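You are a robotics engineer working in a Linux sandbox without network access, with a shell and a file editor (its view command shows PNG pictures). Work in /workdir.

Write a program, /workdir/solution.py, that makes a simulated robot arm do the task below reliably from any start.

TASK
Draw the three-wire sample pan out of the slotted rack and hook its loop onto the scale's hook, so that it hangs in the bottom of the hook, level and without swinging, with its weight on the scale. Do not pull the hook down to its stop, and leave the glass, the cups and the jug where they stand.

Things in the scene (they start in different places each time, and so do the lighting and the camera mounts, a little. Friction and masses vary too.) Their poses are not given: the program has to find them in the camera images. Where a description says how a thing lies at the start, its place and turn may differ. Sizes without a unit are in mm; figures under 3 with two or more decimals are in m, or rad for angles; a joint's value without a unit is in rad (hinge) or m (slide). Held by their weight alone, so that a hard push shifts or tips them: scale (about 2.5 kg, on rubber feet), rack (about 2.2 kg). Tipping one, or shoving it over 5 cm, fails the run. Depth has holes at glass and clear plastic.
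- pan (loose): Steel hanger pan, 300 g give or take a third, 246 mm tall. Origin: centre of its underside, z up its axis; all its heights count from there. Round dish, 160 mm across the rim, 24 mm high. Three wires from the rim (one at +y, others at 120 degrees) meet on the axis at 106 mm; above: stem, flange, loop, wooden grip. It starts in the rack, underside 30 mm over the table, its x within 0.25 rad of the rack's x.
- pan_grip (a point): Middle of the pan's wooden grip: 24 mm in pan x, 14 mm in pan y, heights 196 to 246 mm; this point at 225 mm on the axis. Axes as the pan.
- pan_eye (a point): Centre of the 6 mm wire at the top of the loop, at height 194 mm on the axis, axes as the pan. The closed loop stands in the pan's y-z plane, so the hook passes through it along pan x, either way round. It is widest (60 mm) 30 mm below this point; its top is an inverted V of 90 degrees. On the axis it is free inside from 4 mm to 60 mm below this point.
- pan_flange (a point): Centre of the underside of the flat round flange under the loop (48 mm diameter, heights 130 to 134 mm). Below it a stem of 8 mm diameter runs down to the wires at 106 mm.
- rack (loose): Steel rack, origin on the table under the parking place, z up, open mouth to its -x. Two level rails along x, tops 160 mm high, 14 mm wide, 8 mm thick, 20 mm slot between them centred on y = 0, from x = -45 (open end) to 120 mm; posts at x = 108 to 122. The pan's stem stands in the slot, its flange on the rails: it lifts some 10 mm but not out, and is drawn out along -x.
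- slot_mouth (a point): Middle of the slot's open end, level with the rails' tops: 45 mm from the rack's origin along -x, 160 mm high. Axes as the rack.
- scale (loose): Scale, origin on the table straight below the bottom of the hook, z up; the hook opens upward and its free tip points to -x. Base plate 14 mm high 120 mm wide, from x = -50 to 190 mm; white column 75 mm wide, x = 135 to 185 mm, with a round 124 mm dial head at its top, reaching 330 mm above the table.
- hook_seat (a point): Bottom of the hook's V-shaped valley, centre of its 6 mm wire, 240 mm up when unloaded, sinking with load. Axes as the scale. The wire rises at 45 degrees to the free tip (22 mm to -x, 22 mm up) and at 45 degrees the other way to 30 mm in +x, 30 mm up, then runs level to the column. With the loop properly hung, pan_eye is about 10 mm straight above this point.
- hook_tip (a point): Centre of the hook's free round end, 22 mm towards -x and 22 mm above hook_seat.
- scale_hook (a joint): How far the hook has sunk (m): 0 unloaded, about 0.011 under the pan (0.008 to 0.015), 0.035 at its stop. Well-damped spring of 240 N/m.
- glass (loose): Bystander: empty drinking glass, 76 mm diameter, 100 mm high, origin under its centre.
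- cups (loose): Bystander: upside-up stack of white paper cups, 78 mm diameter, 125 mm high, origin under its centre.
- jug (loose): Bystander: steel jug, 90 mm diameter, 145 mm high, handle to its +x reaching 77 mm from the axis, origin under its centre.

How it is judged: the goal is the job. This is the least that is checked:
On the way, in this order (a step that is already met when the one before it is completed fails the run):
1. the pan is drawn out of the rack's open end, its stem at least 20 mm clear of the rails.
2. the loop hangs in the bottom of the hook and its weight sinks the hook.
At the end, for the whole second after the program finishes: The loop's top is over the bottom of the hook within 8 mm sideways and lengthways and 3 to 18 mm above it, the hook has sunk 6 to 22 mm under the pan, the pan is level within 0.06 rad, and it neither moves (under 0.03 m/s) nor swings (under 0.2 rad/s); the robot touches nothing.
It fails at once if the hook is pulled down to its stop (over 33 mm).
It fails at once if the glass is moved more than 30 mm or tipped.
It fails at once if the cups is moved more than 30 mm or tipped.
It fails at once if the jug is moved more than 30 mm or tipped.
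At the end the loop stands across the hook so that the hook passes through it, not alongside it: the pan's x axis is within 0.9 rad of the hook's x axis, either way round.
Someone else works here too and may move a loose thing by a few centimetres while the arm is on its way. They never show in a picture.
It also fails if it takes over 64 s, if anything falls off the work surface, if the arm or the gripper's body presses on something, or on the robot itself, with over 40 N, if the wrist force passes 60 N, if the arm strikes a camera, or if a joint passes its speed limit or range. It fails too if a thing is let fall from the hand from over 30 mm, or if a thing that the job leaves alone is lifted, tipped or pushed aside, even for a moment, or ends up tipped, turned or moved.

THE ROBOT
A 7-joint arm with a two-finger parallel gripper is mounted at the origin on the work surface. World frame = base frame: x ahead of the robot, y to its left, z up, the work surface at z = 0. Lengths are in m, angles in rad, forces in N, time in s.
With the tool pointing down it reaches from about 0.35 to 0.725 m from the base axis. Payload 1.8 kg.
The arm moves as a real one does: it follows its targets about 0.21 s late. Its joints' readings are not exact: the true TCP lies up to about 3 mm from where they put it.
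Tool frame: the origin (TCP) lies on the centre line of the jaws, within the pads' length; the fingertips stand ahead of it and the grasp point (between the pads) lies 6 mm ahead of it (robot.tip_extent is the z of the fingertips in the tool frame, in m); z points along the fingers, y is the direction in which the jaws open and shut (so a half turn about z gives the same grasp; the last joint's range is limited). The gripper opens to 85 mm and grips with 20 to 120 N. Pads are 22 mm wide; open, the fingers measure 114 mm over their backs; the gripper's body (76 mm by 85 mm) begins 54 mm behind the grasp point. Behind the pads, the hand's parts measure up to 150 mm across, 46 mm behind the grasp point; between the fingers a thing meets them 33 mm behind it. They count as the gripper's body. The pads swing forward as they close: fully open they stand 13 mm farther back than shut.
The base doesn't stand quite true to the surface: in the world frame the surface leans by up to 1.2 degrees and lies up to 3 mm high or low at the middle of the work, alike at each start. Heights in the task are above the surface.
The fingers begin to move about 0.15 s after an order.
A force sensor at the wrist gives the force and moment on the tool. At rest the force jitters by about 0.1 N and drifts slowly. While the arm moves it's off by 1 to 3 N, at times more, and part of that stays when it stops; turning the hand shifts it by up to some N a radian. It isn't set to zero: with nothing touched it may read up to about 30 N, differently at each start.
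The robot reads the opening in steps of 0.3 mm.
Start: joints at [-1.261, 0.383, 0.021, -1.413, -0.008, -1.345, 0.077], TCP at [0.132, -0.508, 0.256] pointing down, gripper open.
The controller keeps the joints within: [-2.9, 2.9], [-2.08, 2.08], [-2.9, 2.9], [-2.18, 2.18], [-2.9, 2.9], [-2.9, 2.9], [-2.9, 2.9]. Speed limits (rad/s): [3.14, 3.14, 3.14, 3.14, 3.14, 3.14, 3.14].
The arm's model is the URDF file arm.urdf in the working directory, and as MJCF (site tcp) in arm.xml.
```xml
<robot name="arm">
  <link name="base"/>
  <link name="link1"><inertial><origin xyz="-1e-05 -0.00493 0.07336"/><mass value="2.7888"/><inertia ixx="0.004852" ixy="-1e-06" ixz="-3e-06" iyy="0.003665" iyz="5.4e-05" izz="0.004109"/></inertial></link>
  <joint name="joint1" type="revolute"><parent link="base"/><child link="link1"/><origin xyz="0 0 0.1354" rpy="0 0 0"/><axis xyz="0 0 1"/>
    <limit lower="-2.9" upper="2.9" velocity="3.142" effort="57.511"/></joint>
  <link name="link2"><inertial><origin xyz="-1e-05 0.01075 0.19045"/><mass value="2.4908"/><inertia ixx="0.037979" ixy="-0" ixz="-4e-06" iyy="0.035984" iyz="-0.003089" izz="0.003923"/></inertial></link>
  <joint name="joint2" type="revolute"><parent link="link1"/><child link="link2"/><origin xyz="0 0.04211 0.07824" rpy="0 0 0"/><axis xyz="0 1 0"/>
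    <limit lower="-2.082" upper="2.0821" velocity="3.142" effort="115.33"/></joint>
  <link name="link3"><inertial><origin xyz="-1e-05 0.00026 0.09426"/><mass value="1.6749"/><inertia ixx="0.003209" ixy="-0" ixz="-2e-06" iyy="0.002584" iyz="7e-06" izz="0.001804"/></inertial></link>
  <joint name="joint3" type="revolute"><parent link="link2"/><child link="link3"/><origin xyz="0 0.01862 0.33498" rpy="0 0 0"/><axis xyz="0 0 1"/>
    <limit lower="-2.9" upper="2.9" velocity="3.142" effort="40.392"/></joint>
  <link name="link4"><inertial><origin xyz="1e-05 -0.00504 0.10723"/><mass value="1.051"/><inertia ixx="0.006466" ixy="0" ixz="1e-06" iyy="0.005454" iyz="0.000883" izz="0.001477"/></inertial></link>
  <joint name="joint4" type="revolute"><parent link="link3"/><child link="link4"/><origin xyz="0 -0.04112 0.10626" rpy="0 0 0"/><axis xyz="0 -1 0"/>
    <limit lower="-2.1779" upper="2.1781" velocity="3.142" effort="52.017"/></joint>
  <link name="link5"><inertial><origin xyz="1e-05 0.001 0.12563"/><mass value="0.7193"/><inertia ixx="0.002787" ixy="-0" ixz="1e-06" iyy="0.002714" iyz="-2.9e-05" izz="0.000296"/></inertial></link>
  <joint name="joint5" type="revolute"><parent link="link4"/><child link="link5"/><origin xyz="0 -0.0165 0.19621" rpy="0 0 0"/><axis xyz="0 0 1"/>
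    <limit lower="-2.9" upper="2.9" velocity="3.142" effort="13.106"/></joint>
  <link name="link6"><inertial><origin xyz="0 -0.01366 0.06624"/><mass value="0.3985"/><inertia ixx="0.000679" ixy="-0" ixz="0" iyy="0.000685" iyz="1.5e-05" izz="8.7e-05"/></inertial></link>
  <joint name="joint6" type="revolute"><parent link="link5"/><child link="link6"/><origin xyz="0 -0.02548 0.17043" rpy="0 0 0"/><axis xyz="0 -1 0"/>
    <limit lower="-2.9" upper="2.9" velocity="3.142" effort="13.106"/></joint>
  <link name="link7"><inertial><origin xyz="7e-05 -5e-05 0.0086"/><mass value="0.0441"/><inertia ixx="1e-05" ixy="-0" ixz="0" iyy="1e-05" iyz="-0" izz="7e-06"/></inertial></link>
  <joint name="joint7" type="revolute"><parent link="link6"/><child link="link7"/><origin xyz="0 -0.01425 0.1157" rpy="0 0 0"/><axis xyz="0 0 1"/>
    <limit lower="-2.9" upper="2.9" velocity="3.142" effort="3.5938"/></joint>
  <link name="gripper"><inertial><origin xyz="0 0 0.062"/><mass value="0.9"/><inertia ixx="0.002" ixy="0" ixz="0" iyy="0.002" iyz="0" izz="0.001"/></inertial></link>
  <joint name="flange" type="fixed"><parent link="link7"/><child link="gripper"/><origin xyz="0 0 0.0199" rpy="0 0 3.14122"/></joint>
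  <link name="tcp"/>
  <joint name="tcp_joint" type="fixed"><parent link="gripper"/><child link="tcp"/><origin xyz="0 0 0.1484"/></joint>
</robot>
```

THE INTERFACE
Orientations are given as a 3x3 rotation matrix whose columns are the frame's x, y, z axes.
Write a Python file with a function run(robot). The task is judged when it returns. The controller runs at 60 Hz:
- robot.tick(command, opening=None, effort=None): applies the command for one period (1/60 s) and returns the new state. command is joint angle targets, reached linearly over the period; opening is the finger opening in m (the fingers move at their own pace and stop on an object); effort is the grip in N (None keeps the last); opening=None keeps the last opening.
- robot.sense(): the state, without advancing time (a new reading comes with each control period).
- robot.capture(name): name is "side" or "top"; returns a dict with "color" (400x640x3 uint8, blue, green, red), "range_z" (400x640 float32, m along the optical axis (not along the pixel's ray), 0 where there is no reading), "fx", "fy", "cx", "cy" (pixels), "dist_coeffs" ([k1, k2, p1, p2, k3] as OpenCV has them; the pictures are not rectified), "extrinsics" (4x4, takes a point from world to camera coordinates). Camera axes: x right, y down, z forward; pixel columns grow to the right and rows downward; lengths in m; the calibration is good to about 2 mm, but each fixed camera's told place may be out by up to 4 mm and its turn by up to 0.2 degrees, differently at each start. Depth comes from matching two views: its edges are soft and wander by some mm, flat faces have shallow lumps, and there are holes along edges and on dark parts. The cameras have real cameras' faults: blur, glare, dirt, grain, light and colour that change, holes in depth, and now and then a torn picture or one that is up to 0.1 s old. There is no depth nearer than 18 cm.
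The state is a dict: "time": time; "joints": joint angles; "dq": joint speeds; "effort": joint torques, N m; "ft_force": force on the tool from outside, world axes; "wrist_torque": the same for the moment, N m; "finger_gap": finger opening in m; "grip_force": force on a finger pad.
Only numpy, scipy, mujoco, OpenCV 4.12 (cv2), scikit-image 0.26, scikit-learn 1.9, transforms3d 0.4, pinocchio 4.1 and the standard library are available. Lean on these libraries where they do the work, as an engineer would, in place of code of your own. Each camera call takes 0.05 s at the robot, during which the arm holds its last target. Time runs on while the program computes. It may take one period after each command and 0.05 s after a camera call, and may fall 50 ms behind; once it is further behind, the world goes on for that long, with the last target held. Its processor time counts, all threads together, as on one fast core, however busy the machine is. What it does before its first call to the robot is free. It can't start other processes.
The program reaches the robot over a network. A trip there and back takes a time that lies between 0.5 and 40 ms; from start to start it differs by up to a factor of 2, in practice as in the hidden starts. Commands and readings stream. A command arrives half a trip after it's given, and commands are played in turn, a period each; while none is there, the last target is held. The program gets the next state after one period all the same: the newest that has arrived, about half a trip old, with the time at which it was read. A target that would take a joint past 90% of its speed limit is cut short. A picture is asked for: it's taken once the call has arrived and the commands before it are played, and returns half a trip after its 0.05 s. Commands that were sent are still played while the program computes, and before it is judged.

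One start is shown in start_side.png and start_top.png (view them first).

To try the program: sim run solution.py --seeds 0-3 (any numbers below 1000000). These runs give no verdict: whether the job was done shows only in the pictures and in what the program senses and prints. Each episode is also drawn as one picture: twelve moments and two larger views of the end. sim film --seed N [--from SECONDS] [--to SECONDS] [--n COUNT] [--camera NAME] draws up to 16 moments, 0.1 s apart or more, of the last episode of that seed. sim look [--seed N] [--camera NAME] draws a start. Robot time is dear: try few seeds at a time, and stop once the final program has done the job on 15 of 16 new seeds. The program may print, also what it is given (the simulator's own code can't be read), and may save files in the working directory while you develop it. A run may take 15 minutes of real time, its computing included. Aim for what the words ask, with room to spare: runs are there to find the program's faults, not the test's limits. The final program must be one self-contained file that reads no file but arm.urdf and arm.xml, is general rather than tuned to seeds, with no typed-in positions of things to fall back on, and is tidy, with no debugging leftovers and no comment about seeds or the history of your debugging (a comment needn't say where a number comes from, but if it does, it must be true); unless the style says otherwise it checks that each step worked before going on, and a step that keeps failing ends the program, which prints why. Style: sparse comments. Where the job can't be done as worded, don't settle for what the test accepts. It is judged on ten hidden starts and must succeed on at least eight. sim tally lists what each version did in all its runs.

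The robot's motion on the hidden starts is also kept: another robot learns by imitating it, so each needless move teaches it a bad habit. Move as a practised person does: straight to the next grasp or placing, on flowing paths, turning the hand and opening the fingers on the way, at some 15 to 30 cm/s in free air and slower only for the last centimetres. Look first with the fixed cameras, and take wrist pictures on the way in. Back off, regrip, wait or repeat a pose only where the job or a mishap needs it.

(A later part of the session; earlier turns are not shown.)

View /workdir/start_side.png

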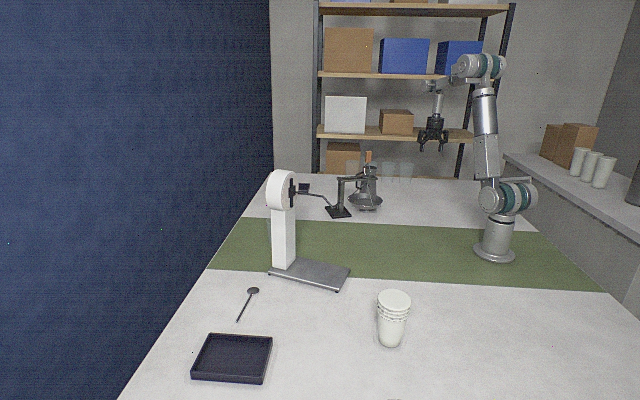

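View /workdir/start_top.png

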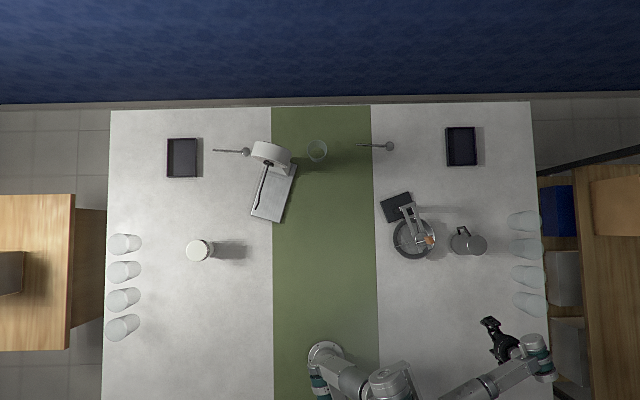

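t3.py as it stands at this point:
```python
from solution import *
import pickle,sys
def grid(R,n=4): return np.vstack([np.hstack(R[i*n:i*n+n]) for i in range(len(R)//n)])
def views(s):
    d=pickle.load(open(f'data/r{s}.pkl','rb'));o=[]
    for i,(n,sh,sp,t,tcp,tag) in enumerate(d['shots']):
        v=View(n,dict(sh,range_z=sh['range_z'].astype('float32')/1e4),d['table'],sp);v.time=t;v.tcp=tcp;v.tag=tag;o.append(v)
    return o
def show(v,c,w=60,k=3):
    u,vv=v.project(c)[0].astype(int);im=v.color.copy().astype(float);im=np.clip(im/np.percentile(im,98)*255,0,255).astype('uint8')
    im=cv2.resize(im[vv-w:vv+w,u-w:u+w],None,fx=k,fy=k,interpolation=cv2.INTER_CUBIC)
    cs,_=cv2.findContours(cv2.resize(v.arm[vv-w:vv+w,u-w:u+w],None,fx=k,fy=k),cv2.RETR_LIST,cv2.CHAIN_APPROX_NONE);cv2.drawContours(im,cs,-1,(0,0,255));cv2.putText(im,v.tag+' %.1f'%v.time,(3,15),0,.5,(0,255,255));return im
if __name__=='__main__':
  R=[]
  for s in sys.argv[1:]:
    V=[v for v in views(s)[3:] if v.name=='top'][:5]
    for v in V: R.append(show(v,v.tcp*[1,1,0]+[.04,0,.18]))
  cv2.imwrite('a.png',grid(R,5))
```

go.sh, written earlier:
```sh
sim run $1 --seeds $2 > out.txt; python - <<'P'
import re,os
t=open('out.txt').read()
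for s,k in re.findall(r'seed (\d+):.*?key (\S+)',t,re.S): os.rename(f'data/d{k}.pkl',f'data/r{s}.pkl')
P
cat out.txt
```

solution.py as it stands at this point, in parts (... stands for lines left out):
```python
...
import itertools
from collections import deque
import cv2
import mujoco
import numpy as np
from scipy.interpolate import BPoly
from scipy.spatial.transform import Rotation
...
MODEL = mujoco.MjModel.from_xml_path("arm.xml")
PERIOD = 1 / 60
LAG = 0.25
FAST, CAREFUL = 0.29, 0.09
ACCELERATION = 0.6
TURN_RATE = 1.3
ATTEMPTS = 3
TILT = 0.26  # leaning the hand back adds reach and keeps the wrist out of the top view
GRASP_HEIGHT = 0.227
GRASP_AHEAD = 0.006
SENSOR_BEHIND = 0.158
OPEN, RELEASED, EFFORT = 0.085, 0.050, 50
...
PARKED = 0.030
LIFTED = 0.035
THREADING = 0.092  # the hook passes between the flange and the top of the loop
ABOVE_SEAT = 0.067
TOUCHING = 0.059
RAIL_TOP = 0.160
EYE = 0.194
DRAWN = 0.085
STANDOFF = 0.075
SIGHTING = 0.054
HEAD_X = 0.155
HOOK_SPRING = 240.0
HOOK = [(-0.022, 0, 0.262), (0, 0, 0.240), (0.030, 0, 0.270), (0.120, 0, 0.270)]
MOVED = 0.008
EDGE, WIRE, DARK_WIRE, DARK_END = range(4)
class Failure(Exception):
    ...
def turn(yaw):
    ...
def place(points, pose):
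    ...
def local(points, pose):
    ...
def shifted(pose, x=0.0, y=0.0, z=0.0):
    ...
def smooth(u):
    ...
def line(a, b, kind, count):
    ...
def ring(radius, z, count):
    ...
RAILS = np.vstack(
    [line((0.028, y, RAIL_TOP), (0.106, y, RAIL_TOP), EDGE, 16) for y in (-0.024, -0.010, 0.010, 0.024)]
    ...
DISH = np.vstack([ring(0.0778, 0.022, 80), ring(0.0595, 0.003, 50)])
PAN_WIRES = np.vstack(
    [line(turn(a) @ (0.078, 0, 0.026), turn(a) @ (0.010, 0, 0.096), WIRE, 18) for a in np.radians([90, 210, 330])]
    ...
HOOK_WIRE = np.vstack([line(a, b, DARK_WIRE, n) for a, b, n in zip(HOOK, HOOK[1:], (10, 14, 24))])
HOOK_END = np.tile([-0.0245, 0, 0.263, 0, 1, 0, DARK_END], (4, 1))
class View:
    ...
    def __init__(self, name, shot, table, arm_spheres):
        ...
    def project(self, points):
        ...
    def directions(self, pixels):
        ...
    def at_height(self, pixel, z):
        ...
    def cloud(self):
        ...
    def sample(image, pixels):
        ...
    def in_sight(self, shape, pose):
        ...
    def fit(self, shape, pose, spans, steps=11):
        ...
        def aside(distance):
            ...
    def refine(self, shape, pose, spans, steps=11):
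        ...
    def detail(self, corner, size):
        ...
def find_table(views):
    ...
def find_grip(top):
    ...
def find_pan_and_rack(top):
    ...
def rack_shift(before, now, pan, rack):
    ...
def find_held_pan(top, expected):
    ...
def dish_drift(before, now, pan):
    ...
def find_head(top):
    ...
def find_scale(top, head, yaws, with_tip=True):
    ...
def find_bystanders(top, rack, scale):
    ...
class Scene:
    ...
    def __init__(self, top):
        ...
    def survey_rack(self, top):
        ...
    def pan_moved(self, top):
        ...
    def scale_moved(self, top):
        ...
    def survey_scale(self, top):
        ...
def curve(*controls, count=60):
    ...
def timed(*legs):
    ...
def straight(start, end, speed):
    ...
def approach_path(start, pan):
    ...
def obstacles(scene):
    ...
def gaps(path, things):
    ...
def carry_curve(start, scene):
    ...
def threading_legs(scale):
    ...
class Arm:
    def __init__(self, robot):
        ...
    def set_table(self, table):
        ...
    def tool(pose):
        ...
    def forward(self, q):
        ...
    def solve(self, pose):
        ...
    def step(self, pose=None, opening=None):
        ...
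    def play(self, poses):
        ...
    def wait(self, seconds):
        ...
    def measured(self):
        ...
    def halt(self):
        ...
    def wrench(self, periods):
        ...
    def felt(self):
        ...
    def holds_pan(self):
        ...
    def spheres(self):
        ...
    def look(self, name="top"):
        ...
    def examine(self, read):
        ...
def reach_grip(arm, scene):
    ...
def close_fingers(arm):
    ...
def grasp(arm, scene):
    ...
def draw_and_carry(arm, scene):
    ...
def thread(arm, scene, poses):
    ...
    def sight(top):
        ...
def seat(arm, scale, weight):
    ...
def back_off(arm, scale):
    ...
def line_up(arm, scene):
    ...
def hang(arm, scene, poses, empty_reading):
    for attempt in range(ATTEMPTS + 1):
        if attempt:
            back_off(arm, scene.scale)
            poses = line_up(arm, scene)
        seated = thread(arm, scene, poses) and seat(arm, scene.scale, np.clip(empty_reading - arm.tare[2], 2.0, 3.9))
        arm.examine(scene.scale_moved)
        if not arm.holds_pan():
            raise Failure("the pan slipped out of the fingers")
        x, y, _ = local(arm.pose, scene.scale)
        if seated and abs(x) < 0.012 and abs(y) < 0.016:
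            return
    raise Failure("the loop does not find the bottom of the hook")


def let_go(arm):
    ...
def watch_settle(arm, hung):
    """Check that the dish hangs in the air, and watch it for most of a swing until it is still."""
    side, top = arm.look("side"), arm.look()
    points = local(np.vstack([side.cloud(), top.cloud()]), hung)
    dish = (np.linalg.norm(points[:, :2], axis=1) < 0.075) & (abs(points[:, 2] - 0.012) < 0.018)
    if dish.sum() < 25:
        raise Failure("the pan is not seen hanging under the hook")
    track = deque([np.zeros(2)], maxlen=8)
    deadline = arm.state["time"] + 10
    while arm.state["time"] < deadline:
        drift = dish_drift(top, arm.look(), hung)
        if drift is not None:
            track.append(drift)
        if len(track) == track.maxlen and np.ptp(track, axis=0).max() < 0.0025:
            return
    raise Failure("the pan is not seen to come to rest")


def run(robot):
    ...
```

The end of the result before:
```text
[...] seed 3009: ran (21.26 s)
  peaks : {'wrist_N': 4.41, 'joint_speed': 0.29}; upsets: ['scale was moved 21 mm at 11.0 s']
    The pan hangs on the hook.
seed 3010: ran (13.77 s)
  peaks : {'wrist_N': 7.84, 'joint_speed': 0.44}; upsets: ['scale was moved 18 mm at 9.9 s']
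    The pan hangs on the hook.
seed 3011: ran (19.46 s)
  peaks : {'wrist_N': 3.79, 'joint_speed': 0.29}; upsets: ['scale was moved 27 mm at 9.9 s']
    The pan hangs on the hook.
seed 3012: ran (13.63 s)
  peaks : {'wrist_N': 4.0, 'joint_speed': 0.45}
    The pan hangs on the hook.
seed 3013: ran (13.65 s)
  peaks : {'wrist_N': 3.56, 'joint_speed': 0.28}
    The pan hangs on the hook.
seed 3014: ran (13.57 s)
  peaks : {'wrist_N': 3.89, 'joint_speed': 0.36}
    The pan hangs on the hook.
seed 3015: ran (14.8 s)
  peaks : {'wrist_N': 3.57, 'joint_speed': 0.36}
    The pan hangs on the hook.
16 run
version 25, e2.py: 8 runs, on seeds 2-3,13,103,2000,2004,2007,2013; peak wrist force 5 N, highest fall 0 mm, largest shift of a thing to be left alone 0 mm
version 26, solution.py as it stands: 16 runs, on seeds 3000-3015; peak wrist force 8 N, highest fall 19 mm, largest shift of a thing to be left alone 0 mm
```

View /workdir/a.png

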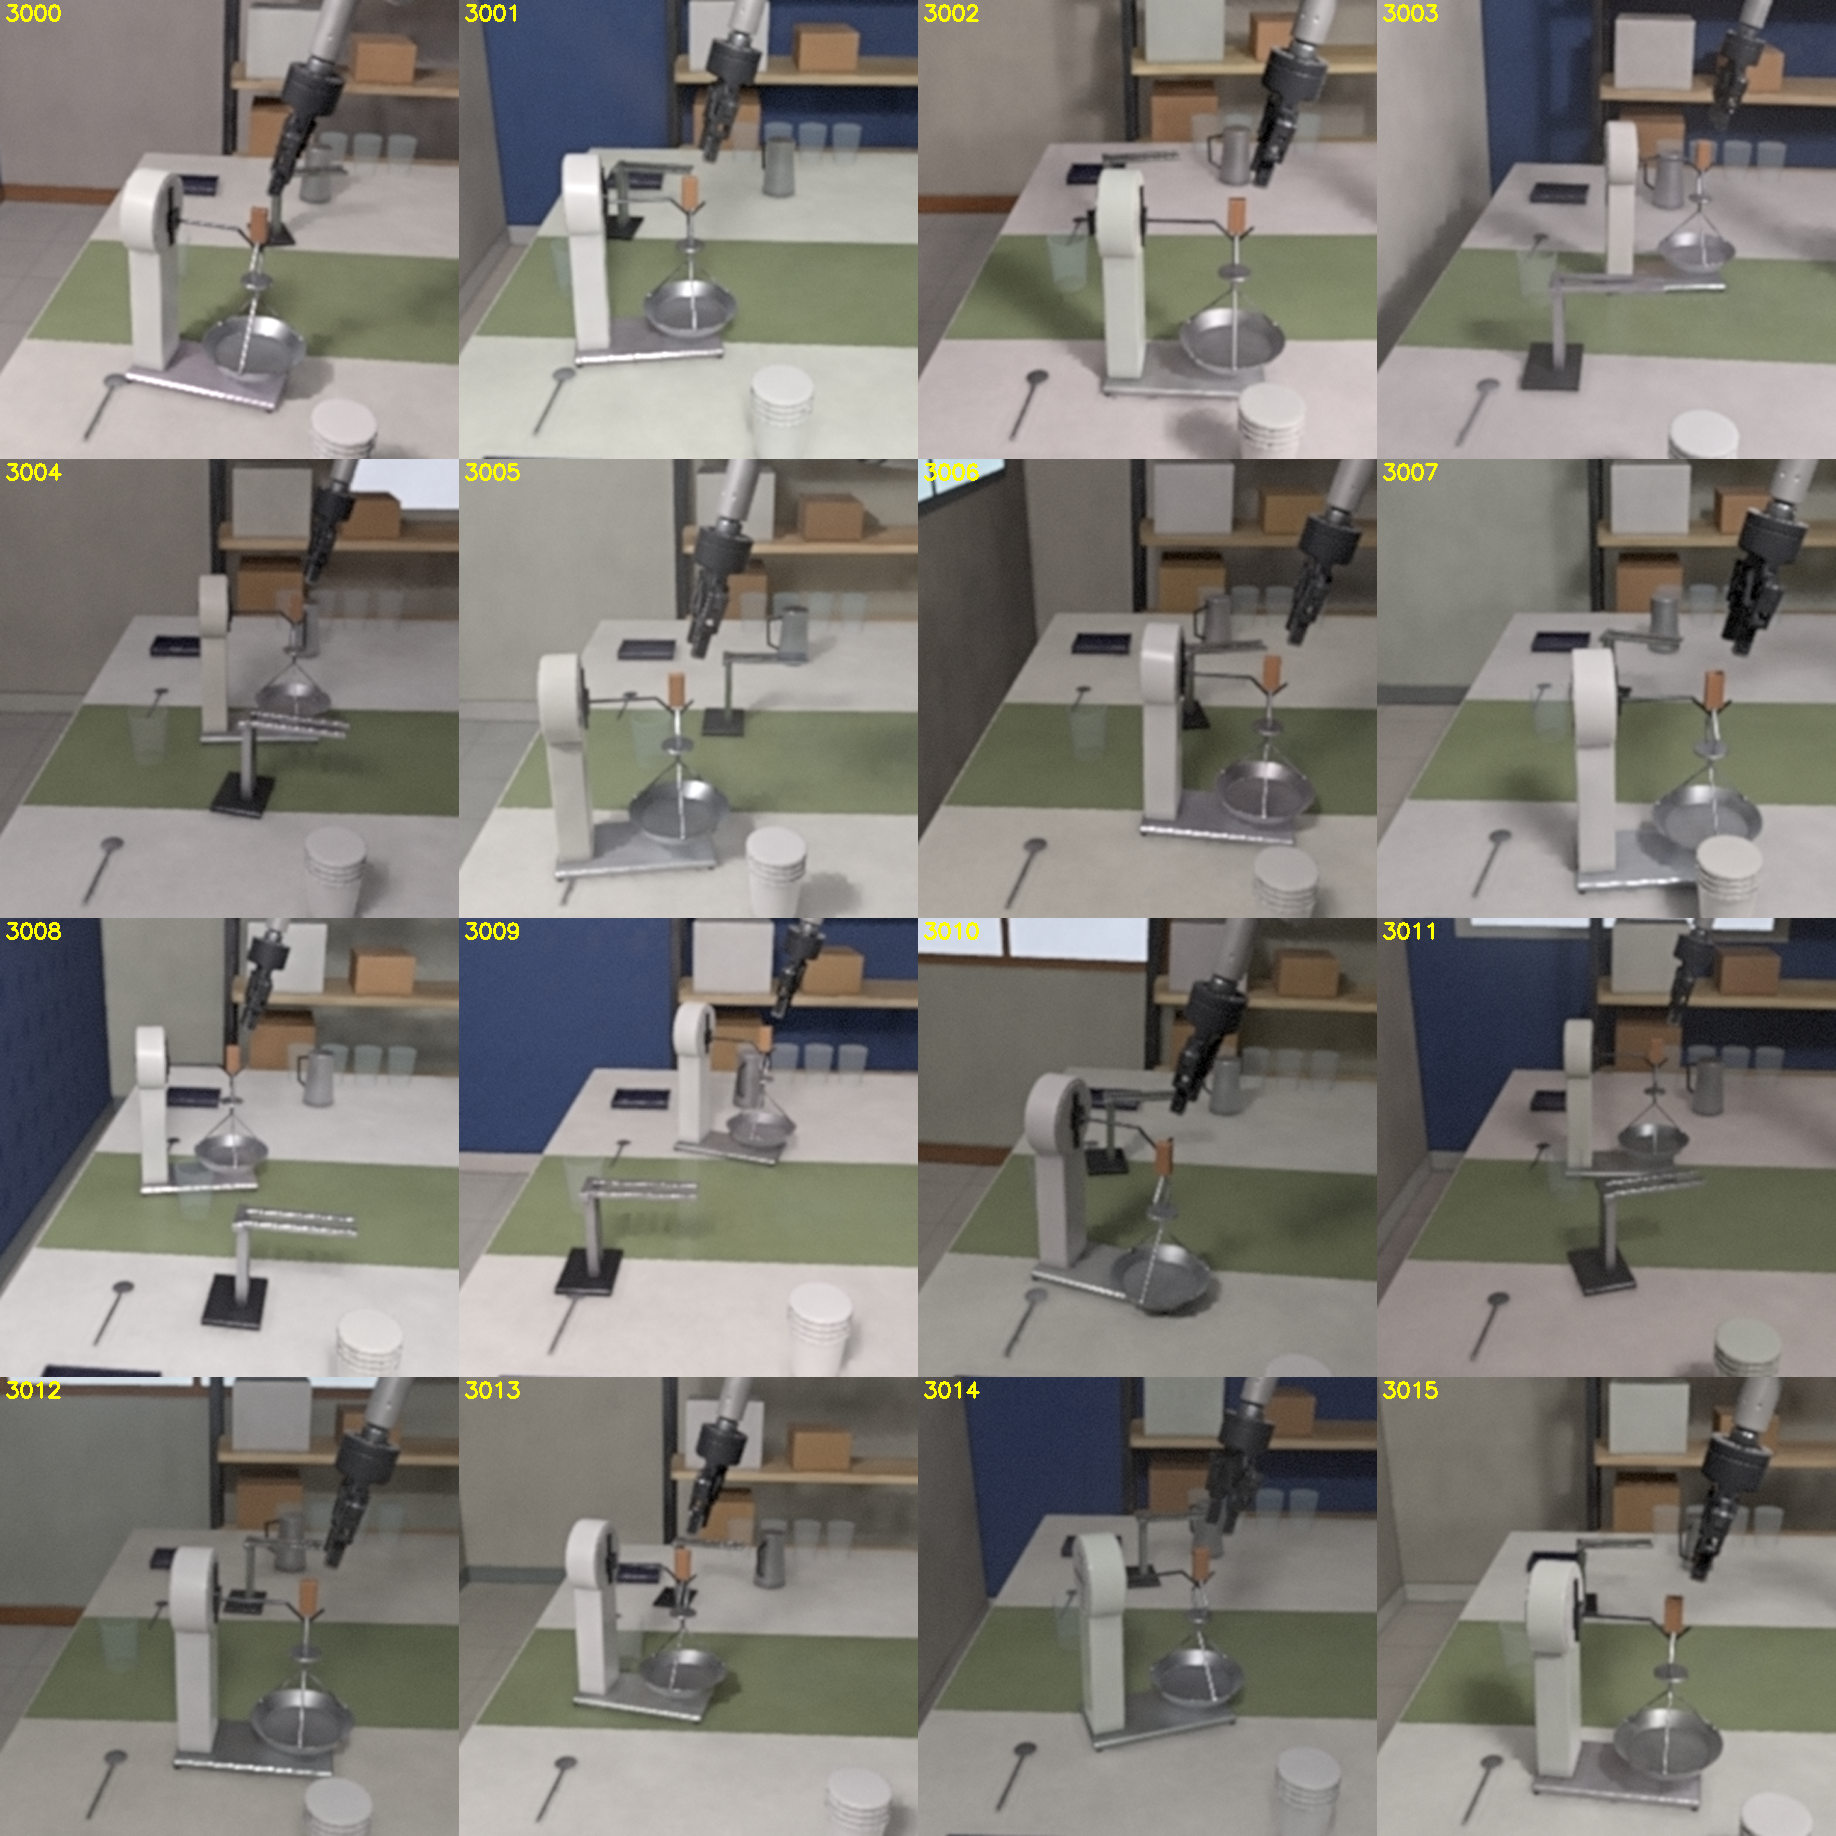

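```bash
cd /workdir; cat solution.py dev.py > e2.py; bash go.sh e2.py 3010; cp data/r3010.pkl data/r9010.pkl; cat > t9.py <<'E'
from t3 import *
import glob,re
np.set_printoptions(precision=0,suppress=True,linewidth=220)
for s in sorted(int(re.findall(r'\d+',f)[0]) for f in glob.glob('data/r*.pkl')):
    if s==3010: continue
    V=views(s);W=[v for v in V if v.tag=='watch_settle'][:2]
    if len(W)<2: continue
    d=pickle.load(open(f'data/r{s}.pkl','rb'));h=[l[1][1:5] for l in d['log'] if l[0]=='let_go'][0]*[1,1,0,1];o=[]
    for v in W:
        p=local(v.cloud(),h);r=np.hypot(p[:,0],p[:,1]);z=p[(r<.07)&(p[:,2]<.09),2]
        o+=[len(z),*(np.percentile(z,[50,70])*1e3 if len(z) else [0,0])]
    p=local(np.vstack([v.cloud() for v in W]),h);z=p[(np.hypot(p[:,0],p[:,1])<.07)&(p[:,2]<.09),2]
    print(s,np.array(o),len(z),np.percentile(z,[50,70])*1e3)
E
python t9.py
```

```text
seed 3010: ran (15.72 s)
  peaks : {'wrist_N': 7.84, 'joint_speed': 0.44}; upsets: ['scale was moved 18 mm at 9.9 s']
    sight [-11.6   7.1] vis 0.75 thread True t 9.4 off [ 2.  -7.1 67. ] gap 13.4
    seat True t 10.7 off [ 1.9 -7.  44.9] gap 13.4 W 3.62
    SCALE MOVED [  8.4 -20.2   0.   16. ]
    The pan hangs on the hook.
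    done 12.5 pan [ 648.2 -204.    30.   310.3] scale [ 620.  252.    0. -276.] ps [-0.  0.] [-0.  0.] hs [ 0.  -0.9] [  9.8 -15.3]
    dq 1.39 j7 t 6.8 draw_and_carry n 7 grip-seat [-15.   9.] swing p-p mm [0.  0.  0.2 0.5 0.  0.  0.2 0.5] dish-seat [ 1.5 -7.2] 0.34
1 run
1 [419.  45.  49. 186.  55.  59.] 605 [48. 52.]
2 [105.  44.  48.  43.  60.  65.] 148 [48. 55.]
3 [507.  53.  56. 183.  53.  57.] 690 [53. 57.]
13 [311.  51.  54. 124.  51.  55.] 435 [51. 54.]
14 [327.  56.  61.  74.  58.  63.] 401 [57. 61.]
100 [168.  45.  50. 123.  56.  59.] 291 [51. 56.]
102 [137.  42.  52. 101.  54.  57.] 238 [51. 55.]
103 [316.  54.  57. 122.  52.  56.] 438 [53. 57.]
105 [161.  51.  56.  72.  54.  59.] 233 [53. 57.]
109 [369.  59.  63. 132.  53.  58.] 501 [57. 61.]
111 [126.  40.  46. 198.  55.  58.] 324 [51. 55.]
112 [148.  30.  62. 163.  52.  55.] 311 [51. 57.]
113 [142.  49.  55. 138.  58.  61.] 280 [55. 59.]
114 [361.  52.  55. 128.  56.  58.] 489 [53. 56.]
115 [325.  52.  56. 140.  63.  67.] 465 [56. 60.]
2000 [339.  52.  57. 104.  54.  56.] 443 [52. 57.]
2004 [307.  51.  55.  82.  60.  64.] 389 [53. 57.]
2005 [132.  49.  57. 197.  55.  58.] 329 [54. 58.]
2007 [362.  56.  59.  91.  56.  59.] 453 [56. 59.]
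2013 [391.  53.  56. 153.  55.  58.] 544 [54. 57.]
9010 [347.  20.  22. 172.  21.  25.] 519 [20. 23.]
```

```bash
cd /workdir; python - <<'E'
t=open('solution.py').read()
def rep(a,b):
    global t
    assert t.count(a)==1,a
    t=t.replace(a,b)
rep("        arm.examine(scene.scale_moved)\n        if not arm.holds_pan()","        moved = arm.examine(scene.scale_moved)\n        if not arm.holds_pan()")
rep("if seated and abs(x)","if seated and not moved and abs(x)")
rep('''    points = local(np.vstack([side.cloud(), top.cloud()]), hung)
    dish = (np.linalg.norm(points[:, :2], axis=1) < 0.075) & (abs(points[:, 2] - 0.012) < 0.018)
    if dish.sum() < 25:
''','''    cloud = np.vstack([side.cloud(), top.cloud()])
    heights = cloud[(np.linalg.norm(cloud[:, :2] - hung[:2], axis=1) < 0.07) & (cloud[:, 2] < 0.09), 2]
    if len(heights) < 25 or np.median(heights) < 0.035:
''')
open('solution.py','w').write(t)
E
cat > ends.py <<'E'
import re,cv2,numpy as np
F=re.findall(r'picture: (\S+)',open('/workdir/fin.txt').read());R=[]
for f in F:
    im=cv2.imread(f);c=cv2.resize(im[780:1050,760:1030],None,fx=1.7,fy=1.7,interpolation=cv2.INTER_CUBIC);cv2.putText(c,f[-8:-4],(5,20),0,.7,(0,255,255),2);R.append(c)
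cv2.imwrite('/workdir/a.png',np.vstack([np.hstack(R[i*4:i*4+4]) for i in range(len(R)//4)]))
E
sim run solution.py --seeds 3010,3009,2013,2007 > fin.txt; grep -vE "printed|drawn" fin.txt | sed "s|(forces.*limit)||"; sim tally | tail -1; python ends.py
```

View /workdir/a.png

```text
seed 3010: ran (19.62 s)
  peaks : {'wrist_N': 4.17, 'joint_speed': 0.44}; upsets: ['scale was moved 18 mm at 9.9 s']
    The pan hangs on the hook.
seed 3009: ran (21.26 s)
  peaks : {'wrist_N': 4.41, 'joint_speed': 0.29}; upsets: ['scale was moved 21 mm at 11.0 s']
    The pan hangs on the hook.
seed 2013: ran (21.07 s)
  peaks : {'wrist_N': 3.18, 'joint_speed': 0.3}; upsets: ['scale was moved 24 mm at 9.9 s']
    The pan hangs on the hook.
seed 2007: ran (18.66 s)
  peaks : {'wrist_N': 3.46, 'joint_speed': 0.28}; upsets: ['scale was moved 34 mm at 9.9 s']
    The pan hangs on the hook.
4 run
version 28, solution.py as it stands: 4 runs, on seeds 2007,2013,3009-3010; peak wrist force 4 N, highest fall 0 mm, largest shift of a thing to be left alone 0 mm
```

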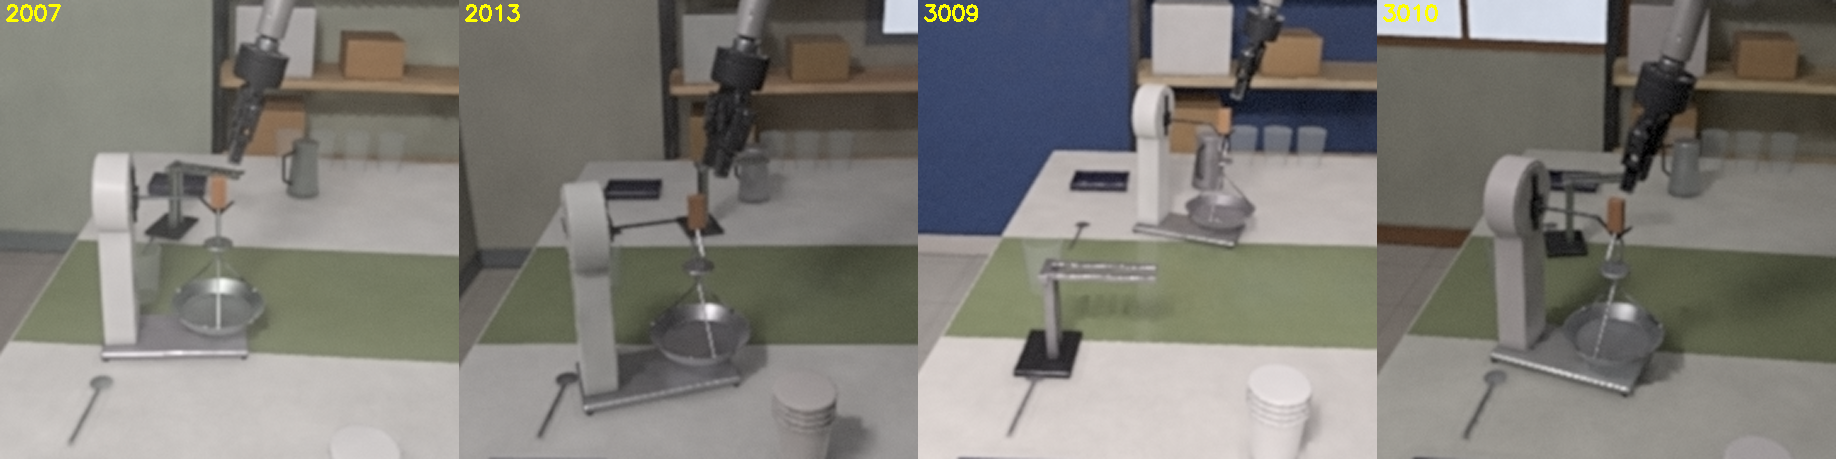

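```bash
cd /workdir; sim run solution.py --seeds 4000-4015 > fin.txt; grep -vE "printed|drawn" fin.txt | sed "s|(forces.*limit)||"; sim tally | tail -1; python ends.py
```

View /workdir/a.png

```text
seed 4000: ran (14.22 s)
  peaks : {'wrist_N': 4.44, 'joint_speed': 0.21}
    The pan hangs on the hook.
seed 4001: ran (13.85 s)
  peaks : {'wrist_N': 4.06, 'joint_speed': 0.49}
    The pan hangs on the hook.
seed 4002: ran (18.45 s)
  peaks : {'wrist_N': 9.3, 'joint_speed': 0.53}; upsets: ['scale was moved 17 mm at 8.9 s']
    The pan hangs on the hook.
seed 4003: ran (15.45 s)
  peaks : {'wrist_N': 3.2, 'joint_speed': 0.39}
    The pan hangs on the hook.
seed 4004: ran (16.62 s)
  peaks : {'wrist_N': 3.61, 'joint_speed': 0.32}
    The pan hangs on the hook.
seed 4005: ran (16.0 s)
  peaks : {'wrist_N': 4.46, 'joint_speed': 0.41}
    The pan hangs on the hook.
seed 4006: ran (14.69 s)
  peaks : {'wrist_N': 3.03, 'joint_speed': 0.3}
    The pan hangs on the hook.
seed 4007: ran (19.5 s)
  peaks : {'wrist_N': 3.98, 'joint_speed': 0.42}; upsets: ['scale was moved 26 mm at 10.2 s']
    The pan hangs on the hook.
seed 4008: ran (14.39 s)
  peaks : {'wrist_N': 3.3, 'joint_speed': 0.48}
    The pan hangs on the hook.
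seed 4009: ran (13.57 s)
  peaks : {'wrist_N': 3.93, 'joint_speed': 0.52}
    The pan hangs on the hook.
seed 4010: ran (14.13 s)
  peaks : {'wrist_N': 3.84, 'joint_speed': 0.4}
    The pan hangs on the hook.
seed 4011: ran (13.65 s)
  peaks : {'wrist_N': 3.21, 'joint_speed': 0.32}
    The pan hangs on the hook.
seed 4012: ran (15.34 s)
  peaks : {'wrist_N': 3.88, 'joint_speed': 0.3}
    The pan hangs on the hook.
seed 4013: ran (13.47 s)
  peaks : {'wrist_N': 3.37, 'joint_speed': 0.23}
    The pan hangs on the hook.
seed 4014: ran (14.97 s)
  peaks : {'wrist_N': 4.32, 'joint_speed': 0.5}
    The pan hangs on the hook.
seed 4015: ran (15.51 s)
  peaks : {'wrist_N': 4.53, 'joint_speed': 0.39}
    The pan hangs on the hook.
16 run
version 28, solution.py as it stands: 20 runs, on seeds 2007,2013,3009-3010,4000-4015; peak wrist force 9 N, highest fall 0 mm, largest shift of a thing to be left alone 1 mm
```

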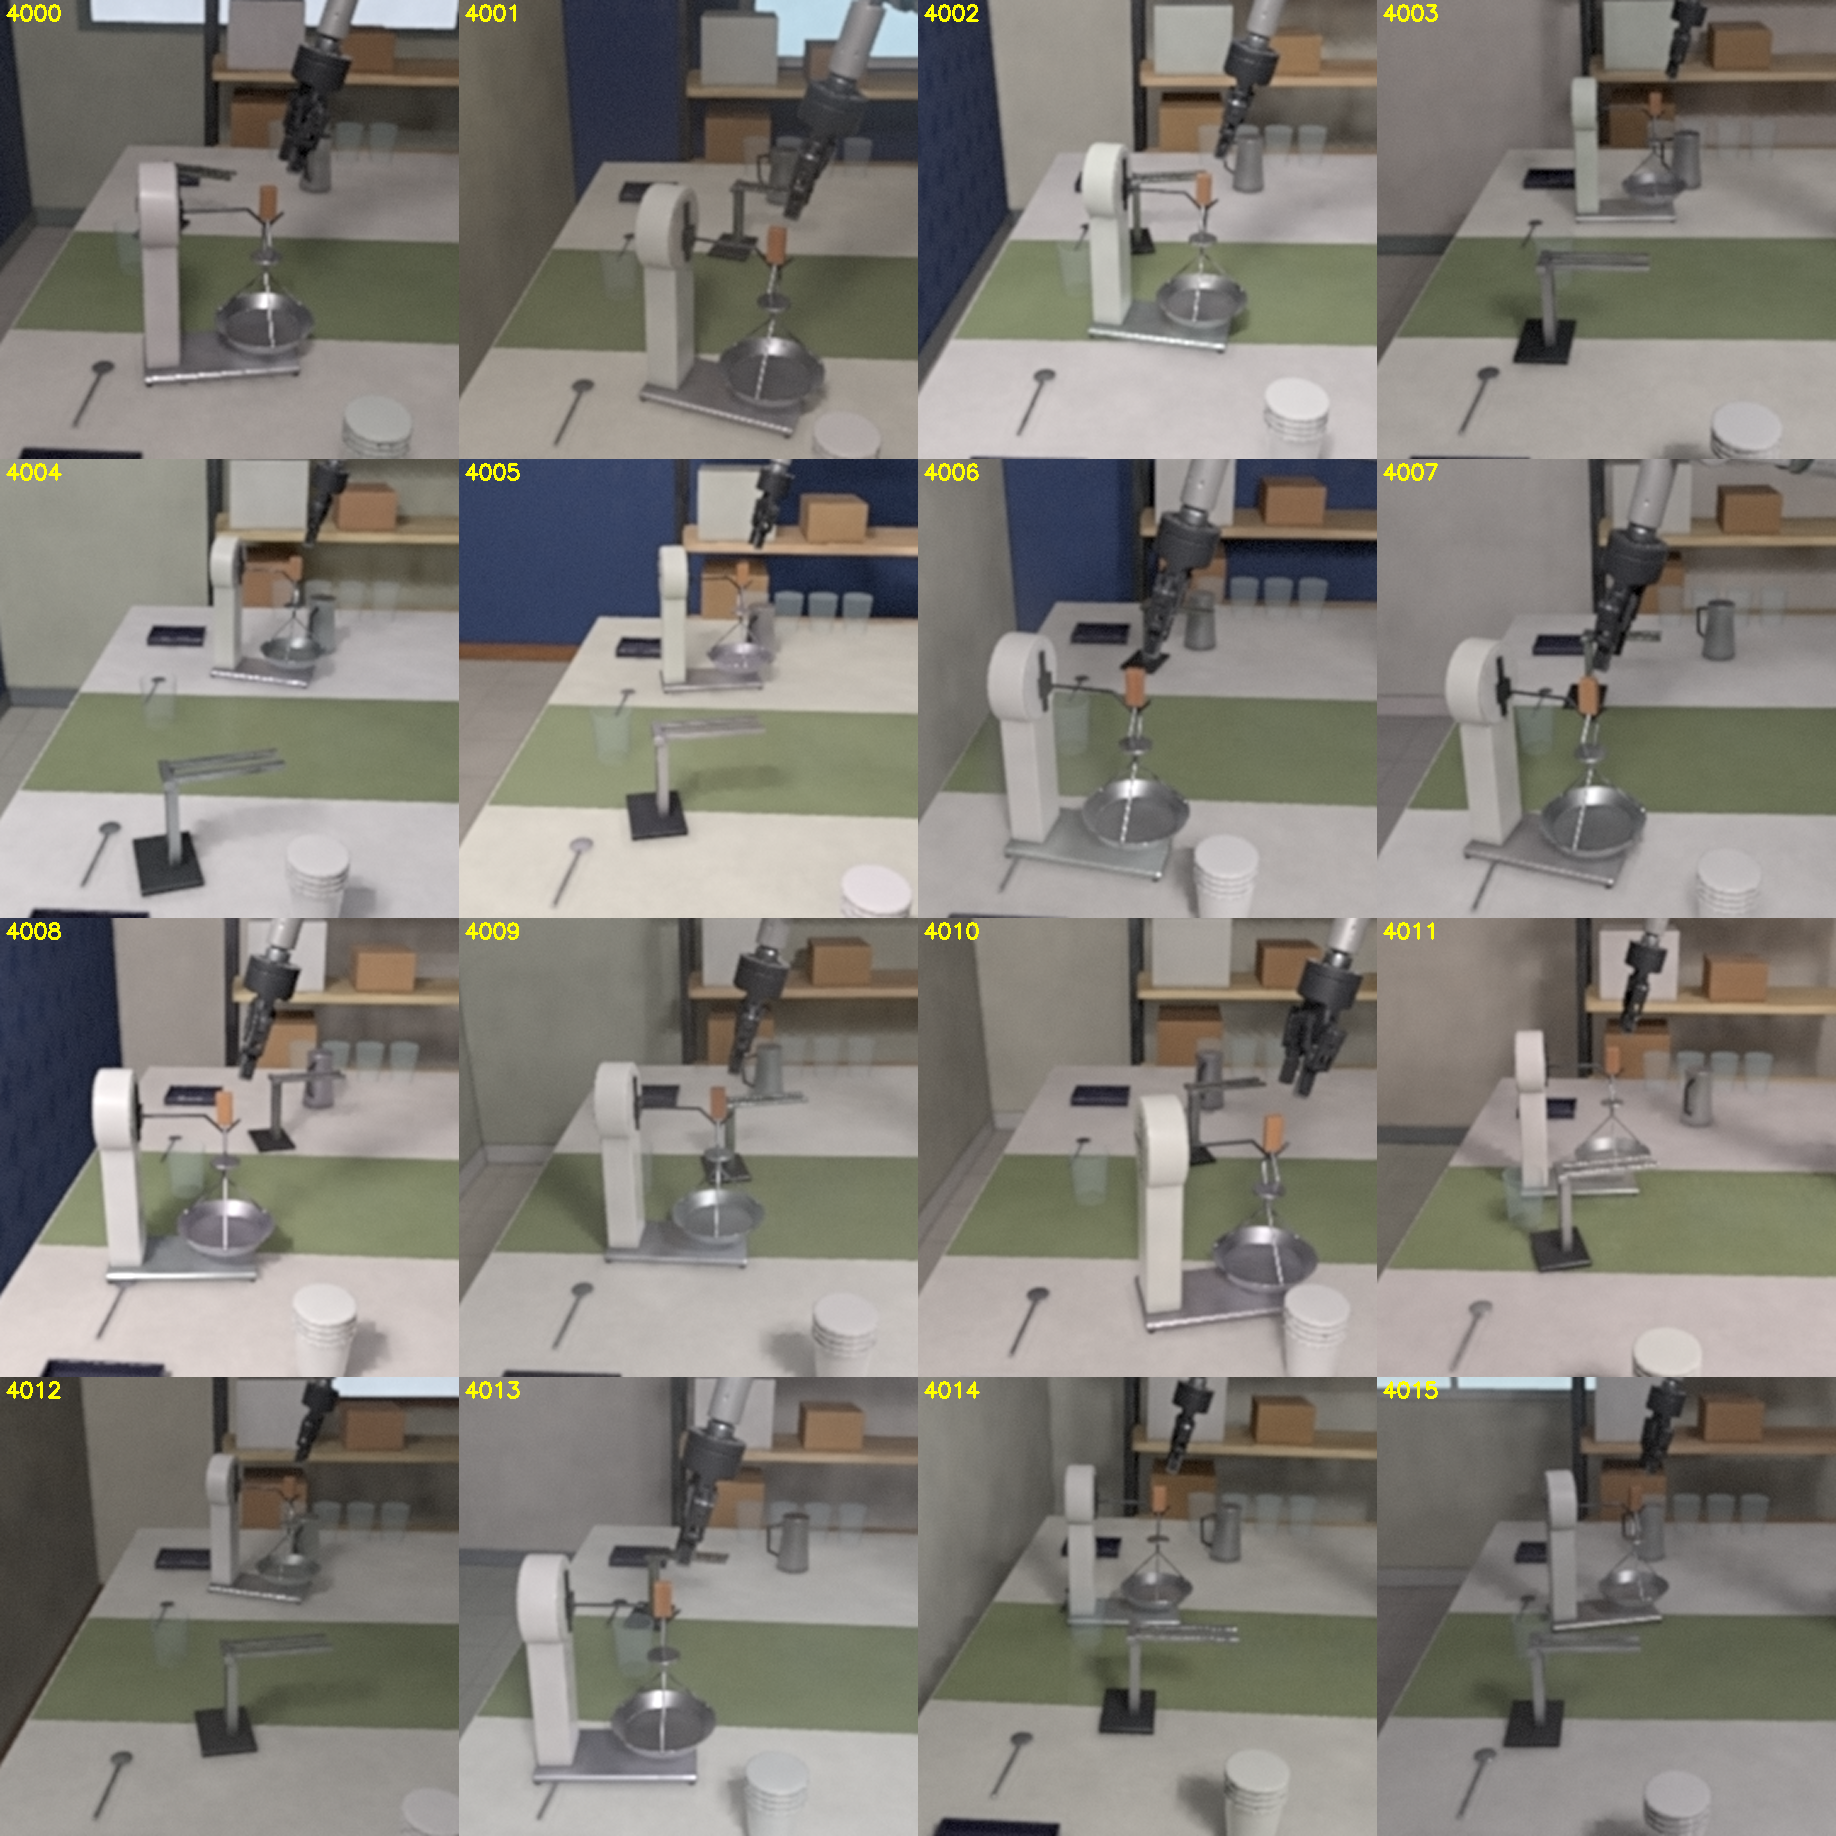

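```bash
cd /workdir; python - <<'E'
import re,cv2,numpy as np
F=re.findall(r'picture: (\S+)',open('/workdir/fin.txt').read());R=[]
for f in F:
    im=cv2.imread(f);c=cv2.resize(im[790:1030,90:510],None,fx=1.15,fy=1.15,interpolation=cv2.INTER_CUBIC);cv2.putText(c,f[-8:-4],(5,20),0,.7,(0,255,255),2);R.append(c)
cv2.imwrite('/workdir/a.png',np.vstack([np.hstack(R[i*4:i*4+4]) for i in range(4)]))
E
sim film --seed 4002 --from 8.6 --to 12.5 --n 12 --camera top; grep -nE "seed|debug|pickle" solution.py; mkdir -p dev; mv *.py *.sh *.txt data T.png S.png b.png dev/; mv dev/solution.py .; ls
```

View /workdir/a.png

```text
picture: /workdir/pics/part_2_4002.png
a.png
arm.urdf
arm.xml
c.png
dev
pics
solution.py
start_side.png
start_top.png
```

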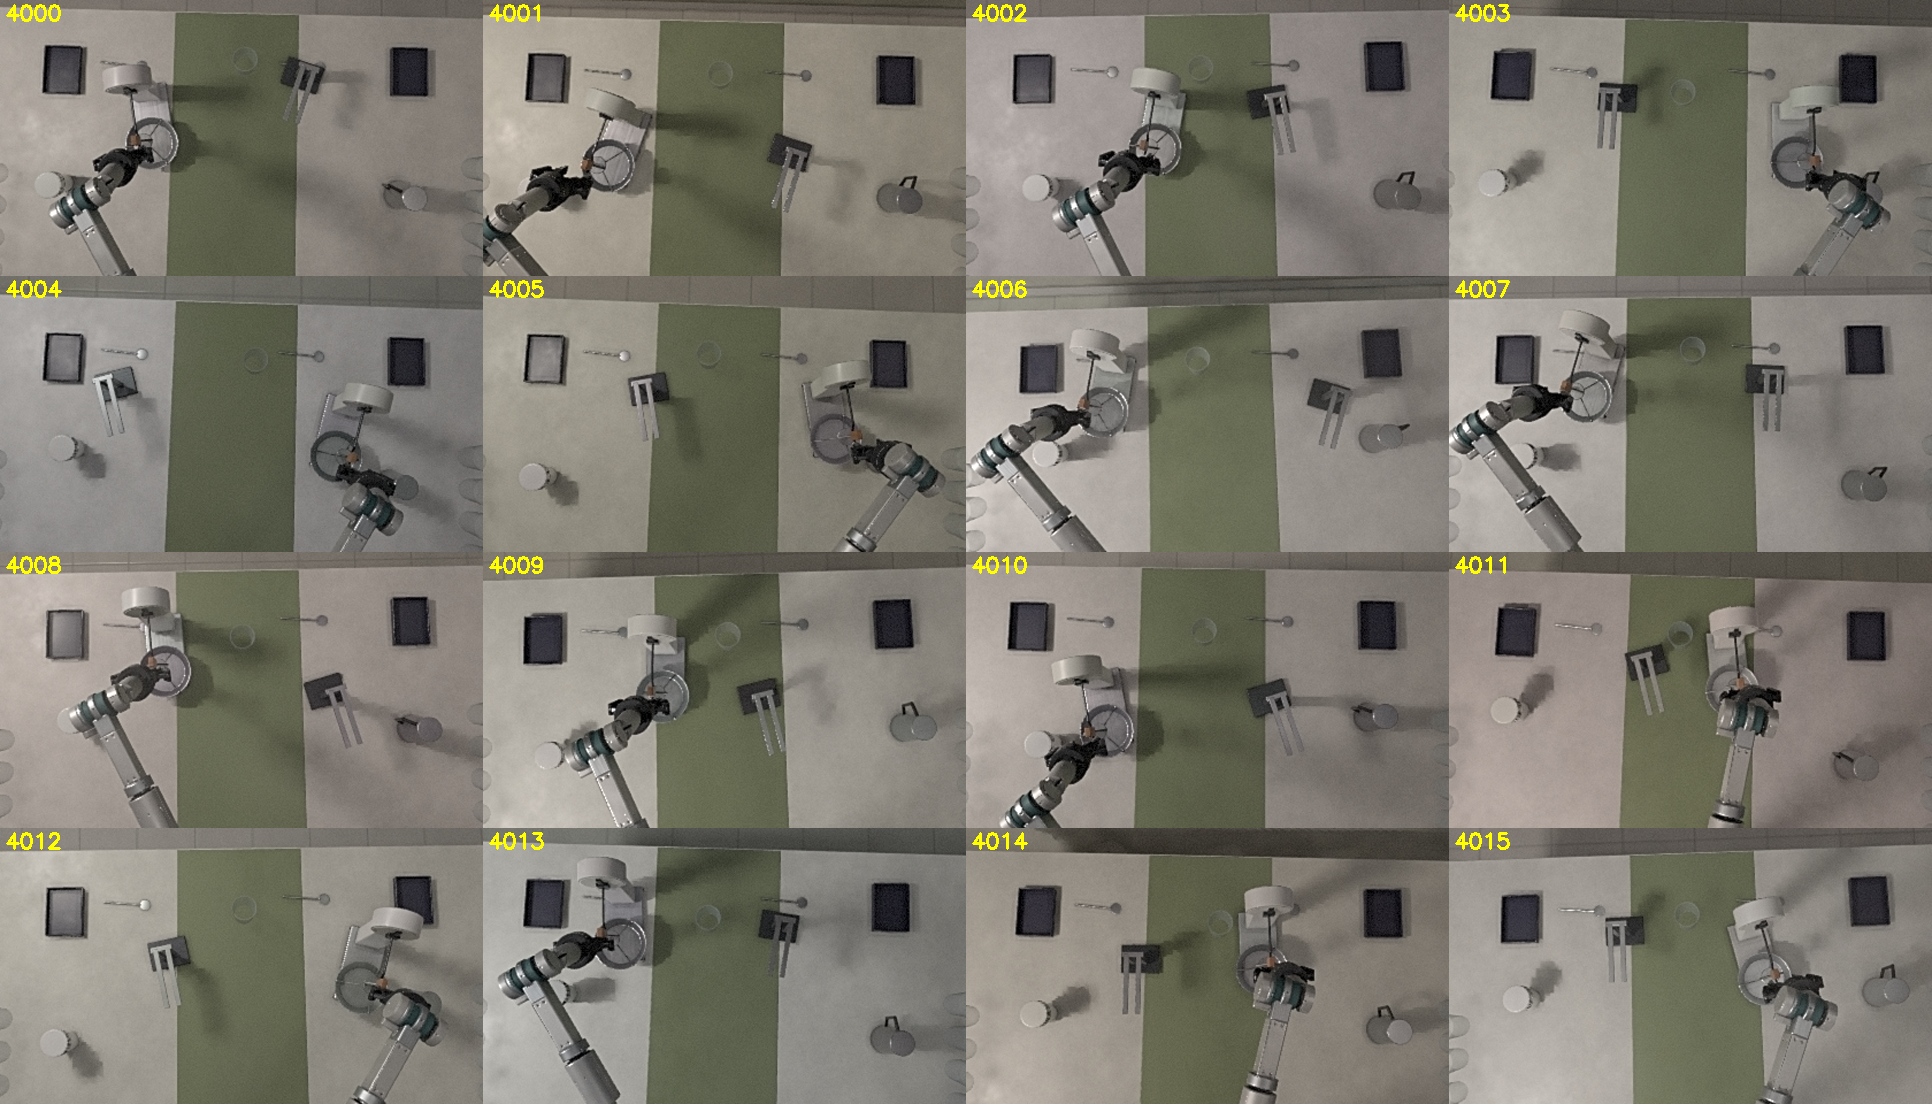

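```bash
cd /workdir; cat solution.py - > dev/gap.py <<'E'

def run(robot):
    arm=Arm(robot);arm.set_table(find_table([arm.look("side"), arm.look("top")]));sc=arm.examine(Scene)
    out=shifted(sc.rack,-.085,0,LIFTED);q,_=timed((curve(sc.pan,out),.1),(carry_curve(out,sc),FAST),*threading_legs(sc.scale))
    g=gaps(q,obstacles(sc))[:,14:];i,j=np.unravel_index(g.argmin(),g.shape)
    print('gap beyond 12 mm inflation %.0f mm'%(g.min()*1e3),local(q[i],sc.scale).round(3),sc.bystanders[j].round(3),sc.scale.round(3))
E
sim run dev/gap.py --seeds 4004,4010,4001,4003,4006,4005,4012 | grep -E "^seed.*ran|gap"; sim film --seed 4002 --from 8.6 --to 12.5 --n 12 --camera side
```

```text
seed 4004: ran (1.55 s)
    gap beyond 12 mm inflation 50 mm [-0.11   0.63   0.033] [0.488 0.459 0.122] [ 0.492 -0.313  0.    -0.242]
seed 4010: ran (1.53 s)
    gap beyond 12 mm inflation 65 mm [-0.019 -0.     0.092] [0.406 0.425 0.122] [0.455 0.274 0.    0.198]
seed 4001: ran (1.53 s)
    gap beyond 12 mm inflation 68 mm [-0.082 -0.001  0.092] [0.441 0.511 0.128] [ 0.511  0.327  0.    -0.312]
seed 4003: ran (1.5 s)
    gap beyond 12 mm inflation 73 mm [-0.076  0.     0.092] [ 0.444 -0.506  0.148] [ 0.521 -0.34   0.     0.022]
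seed 4006: ran (1.54 s)
    gap beyond 12 mm inflation 22 mm [-0.079 -0.001  0.092] [0.513 0.452 0.127] [ 0.63   0.332  0.    -0.174]
seed 4005: ran (1.55 s)
    gap beyond 12 mm inflation 21 mm [-0.063  0.     0.092] [ 0.506 -0.487  0.092] [ 0.55  -0.366  0.     0.168]
seed 4012: ran (1.52 s)
    gap beyond 12 mm inflation 41 mm [ 0.002 -0.     0.072] [ 0.494 -0.485  0.093] [ 0.53  -0.357  0.    -0.286]
picture: /workdir/pics/part_3_4002.png
```

```bash
cd /workdir; rm -f a.png c.png; rm -rf dev/data __pycache__; sim tally | grep "as it stands"; wc -l solution.py
```

```text
version 28, solution.py as it stands: 20 runs, on seeds 2007,2013,3009-3010,4000-4015; peak wrist force 9 N, highest fall 0 mm, largest shift of a thing to be left alone 1 mm
786 solution.py
```

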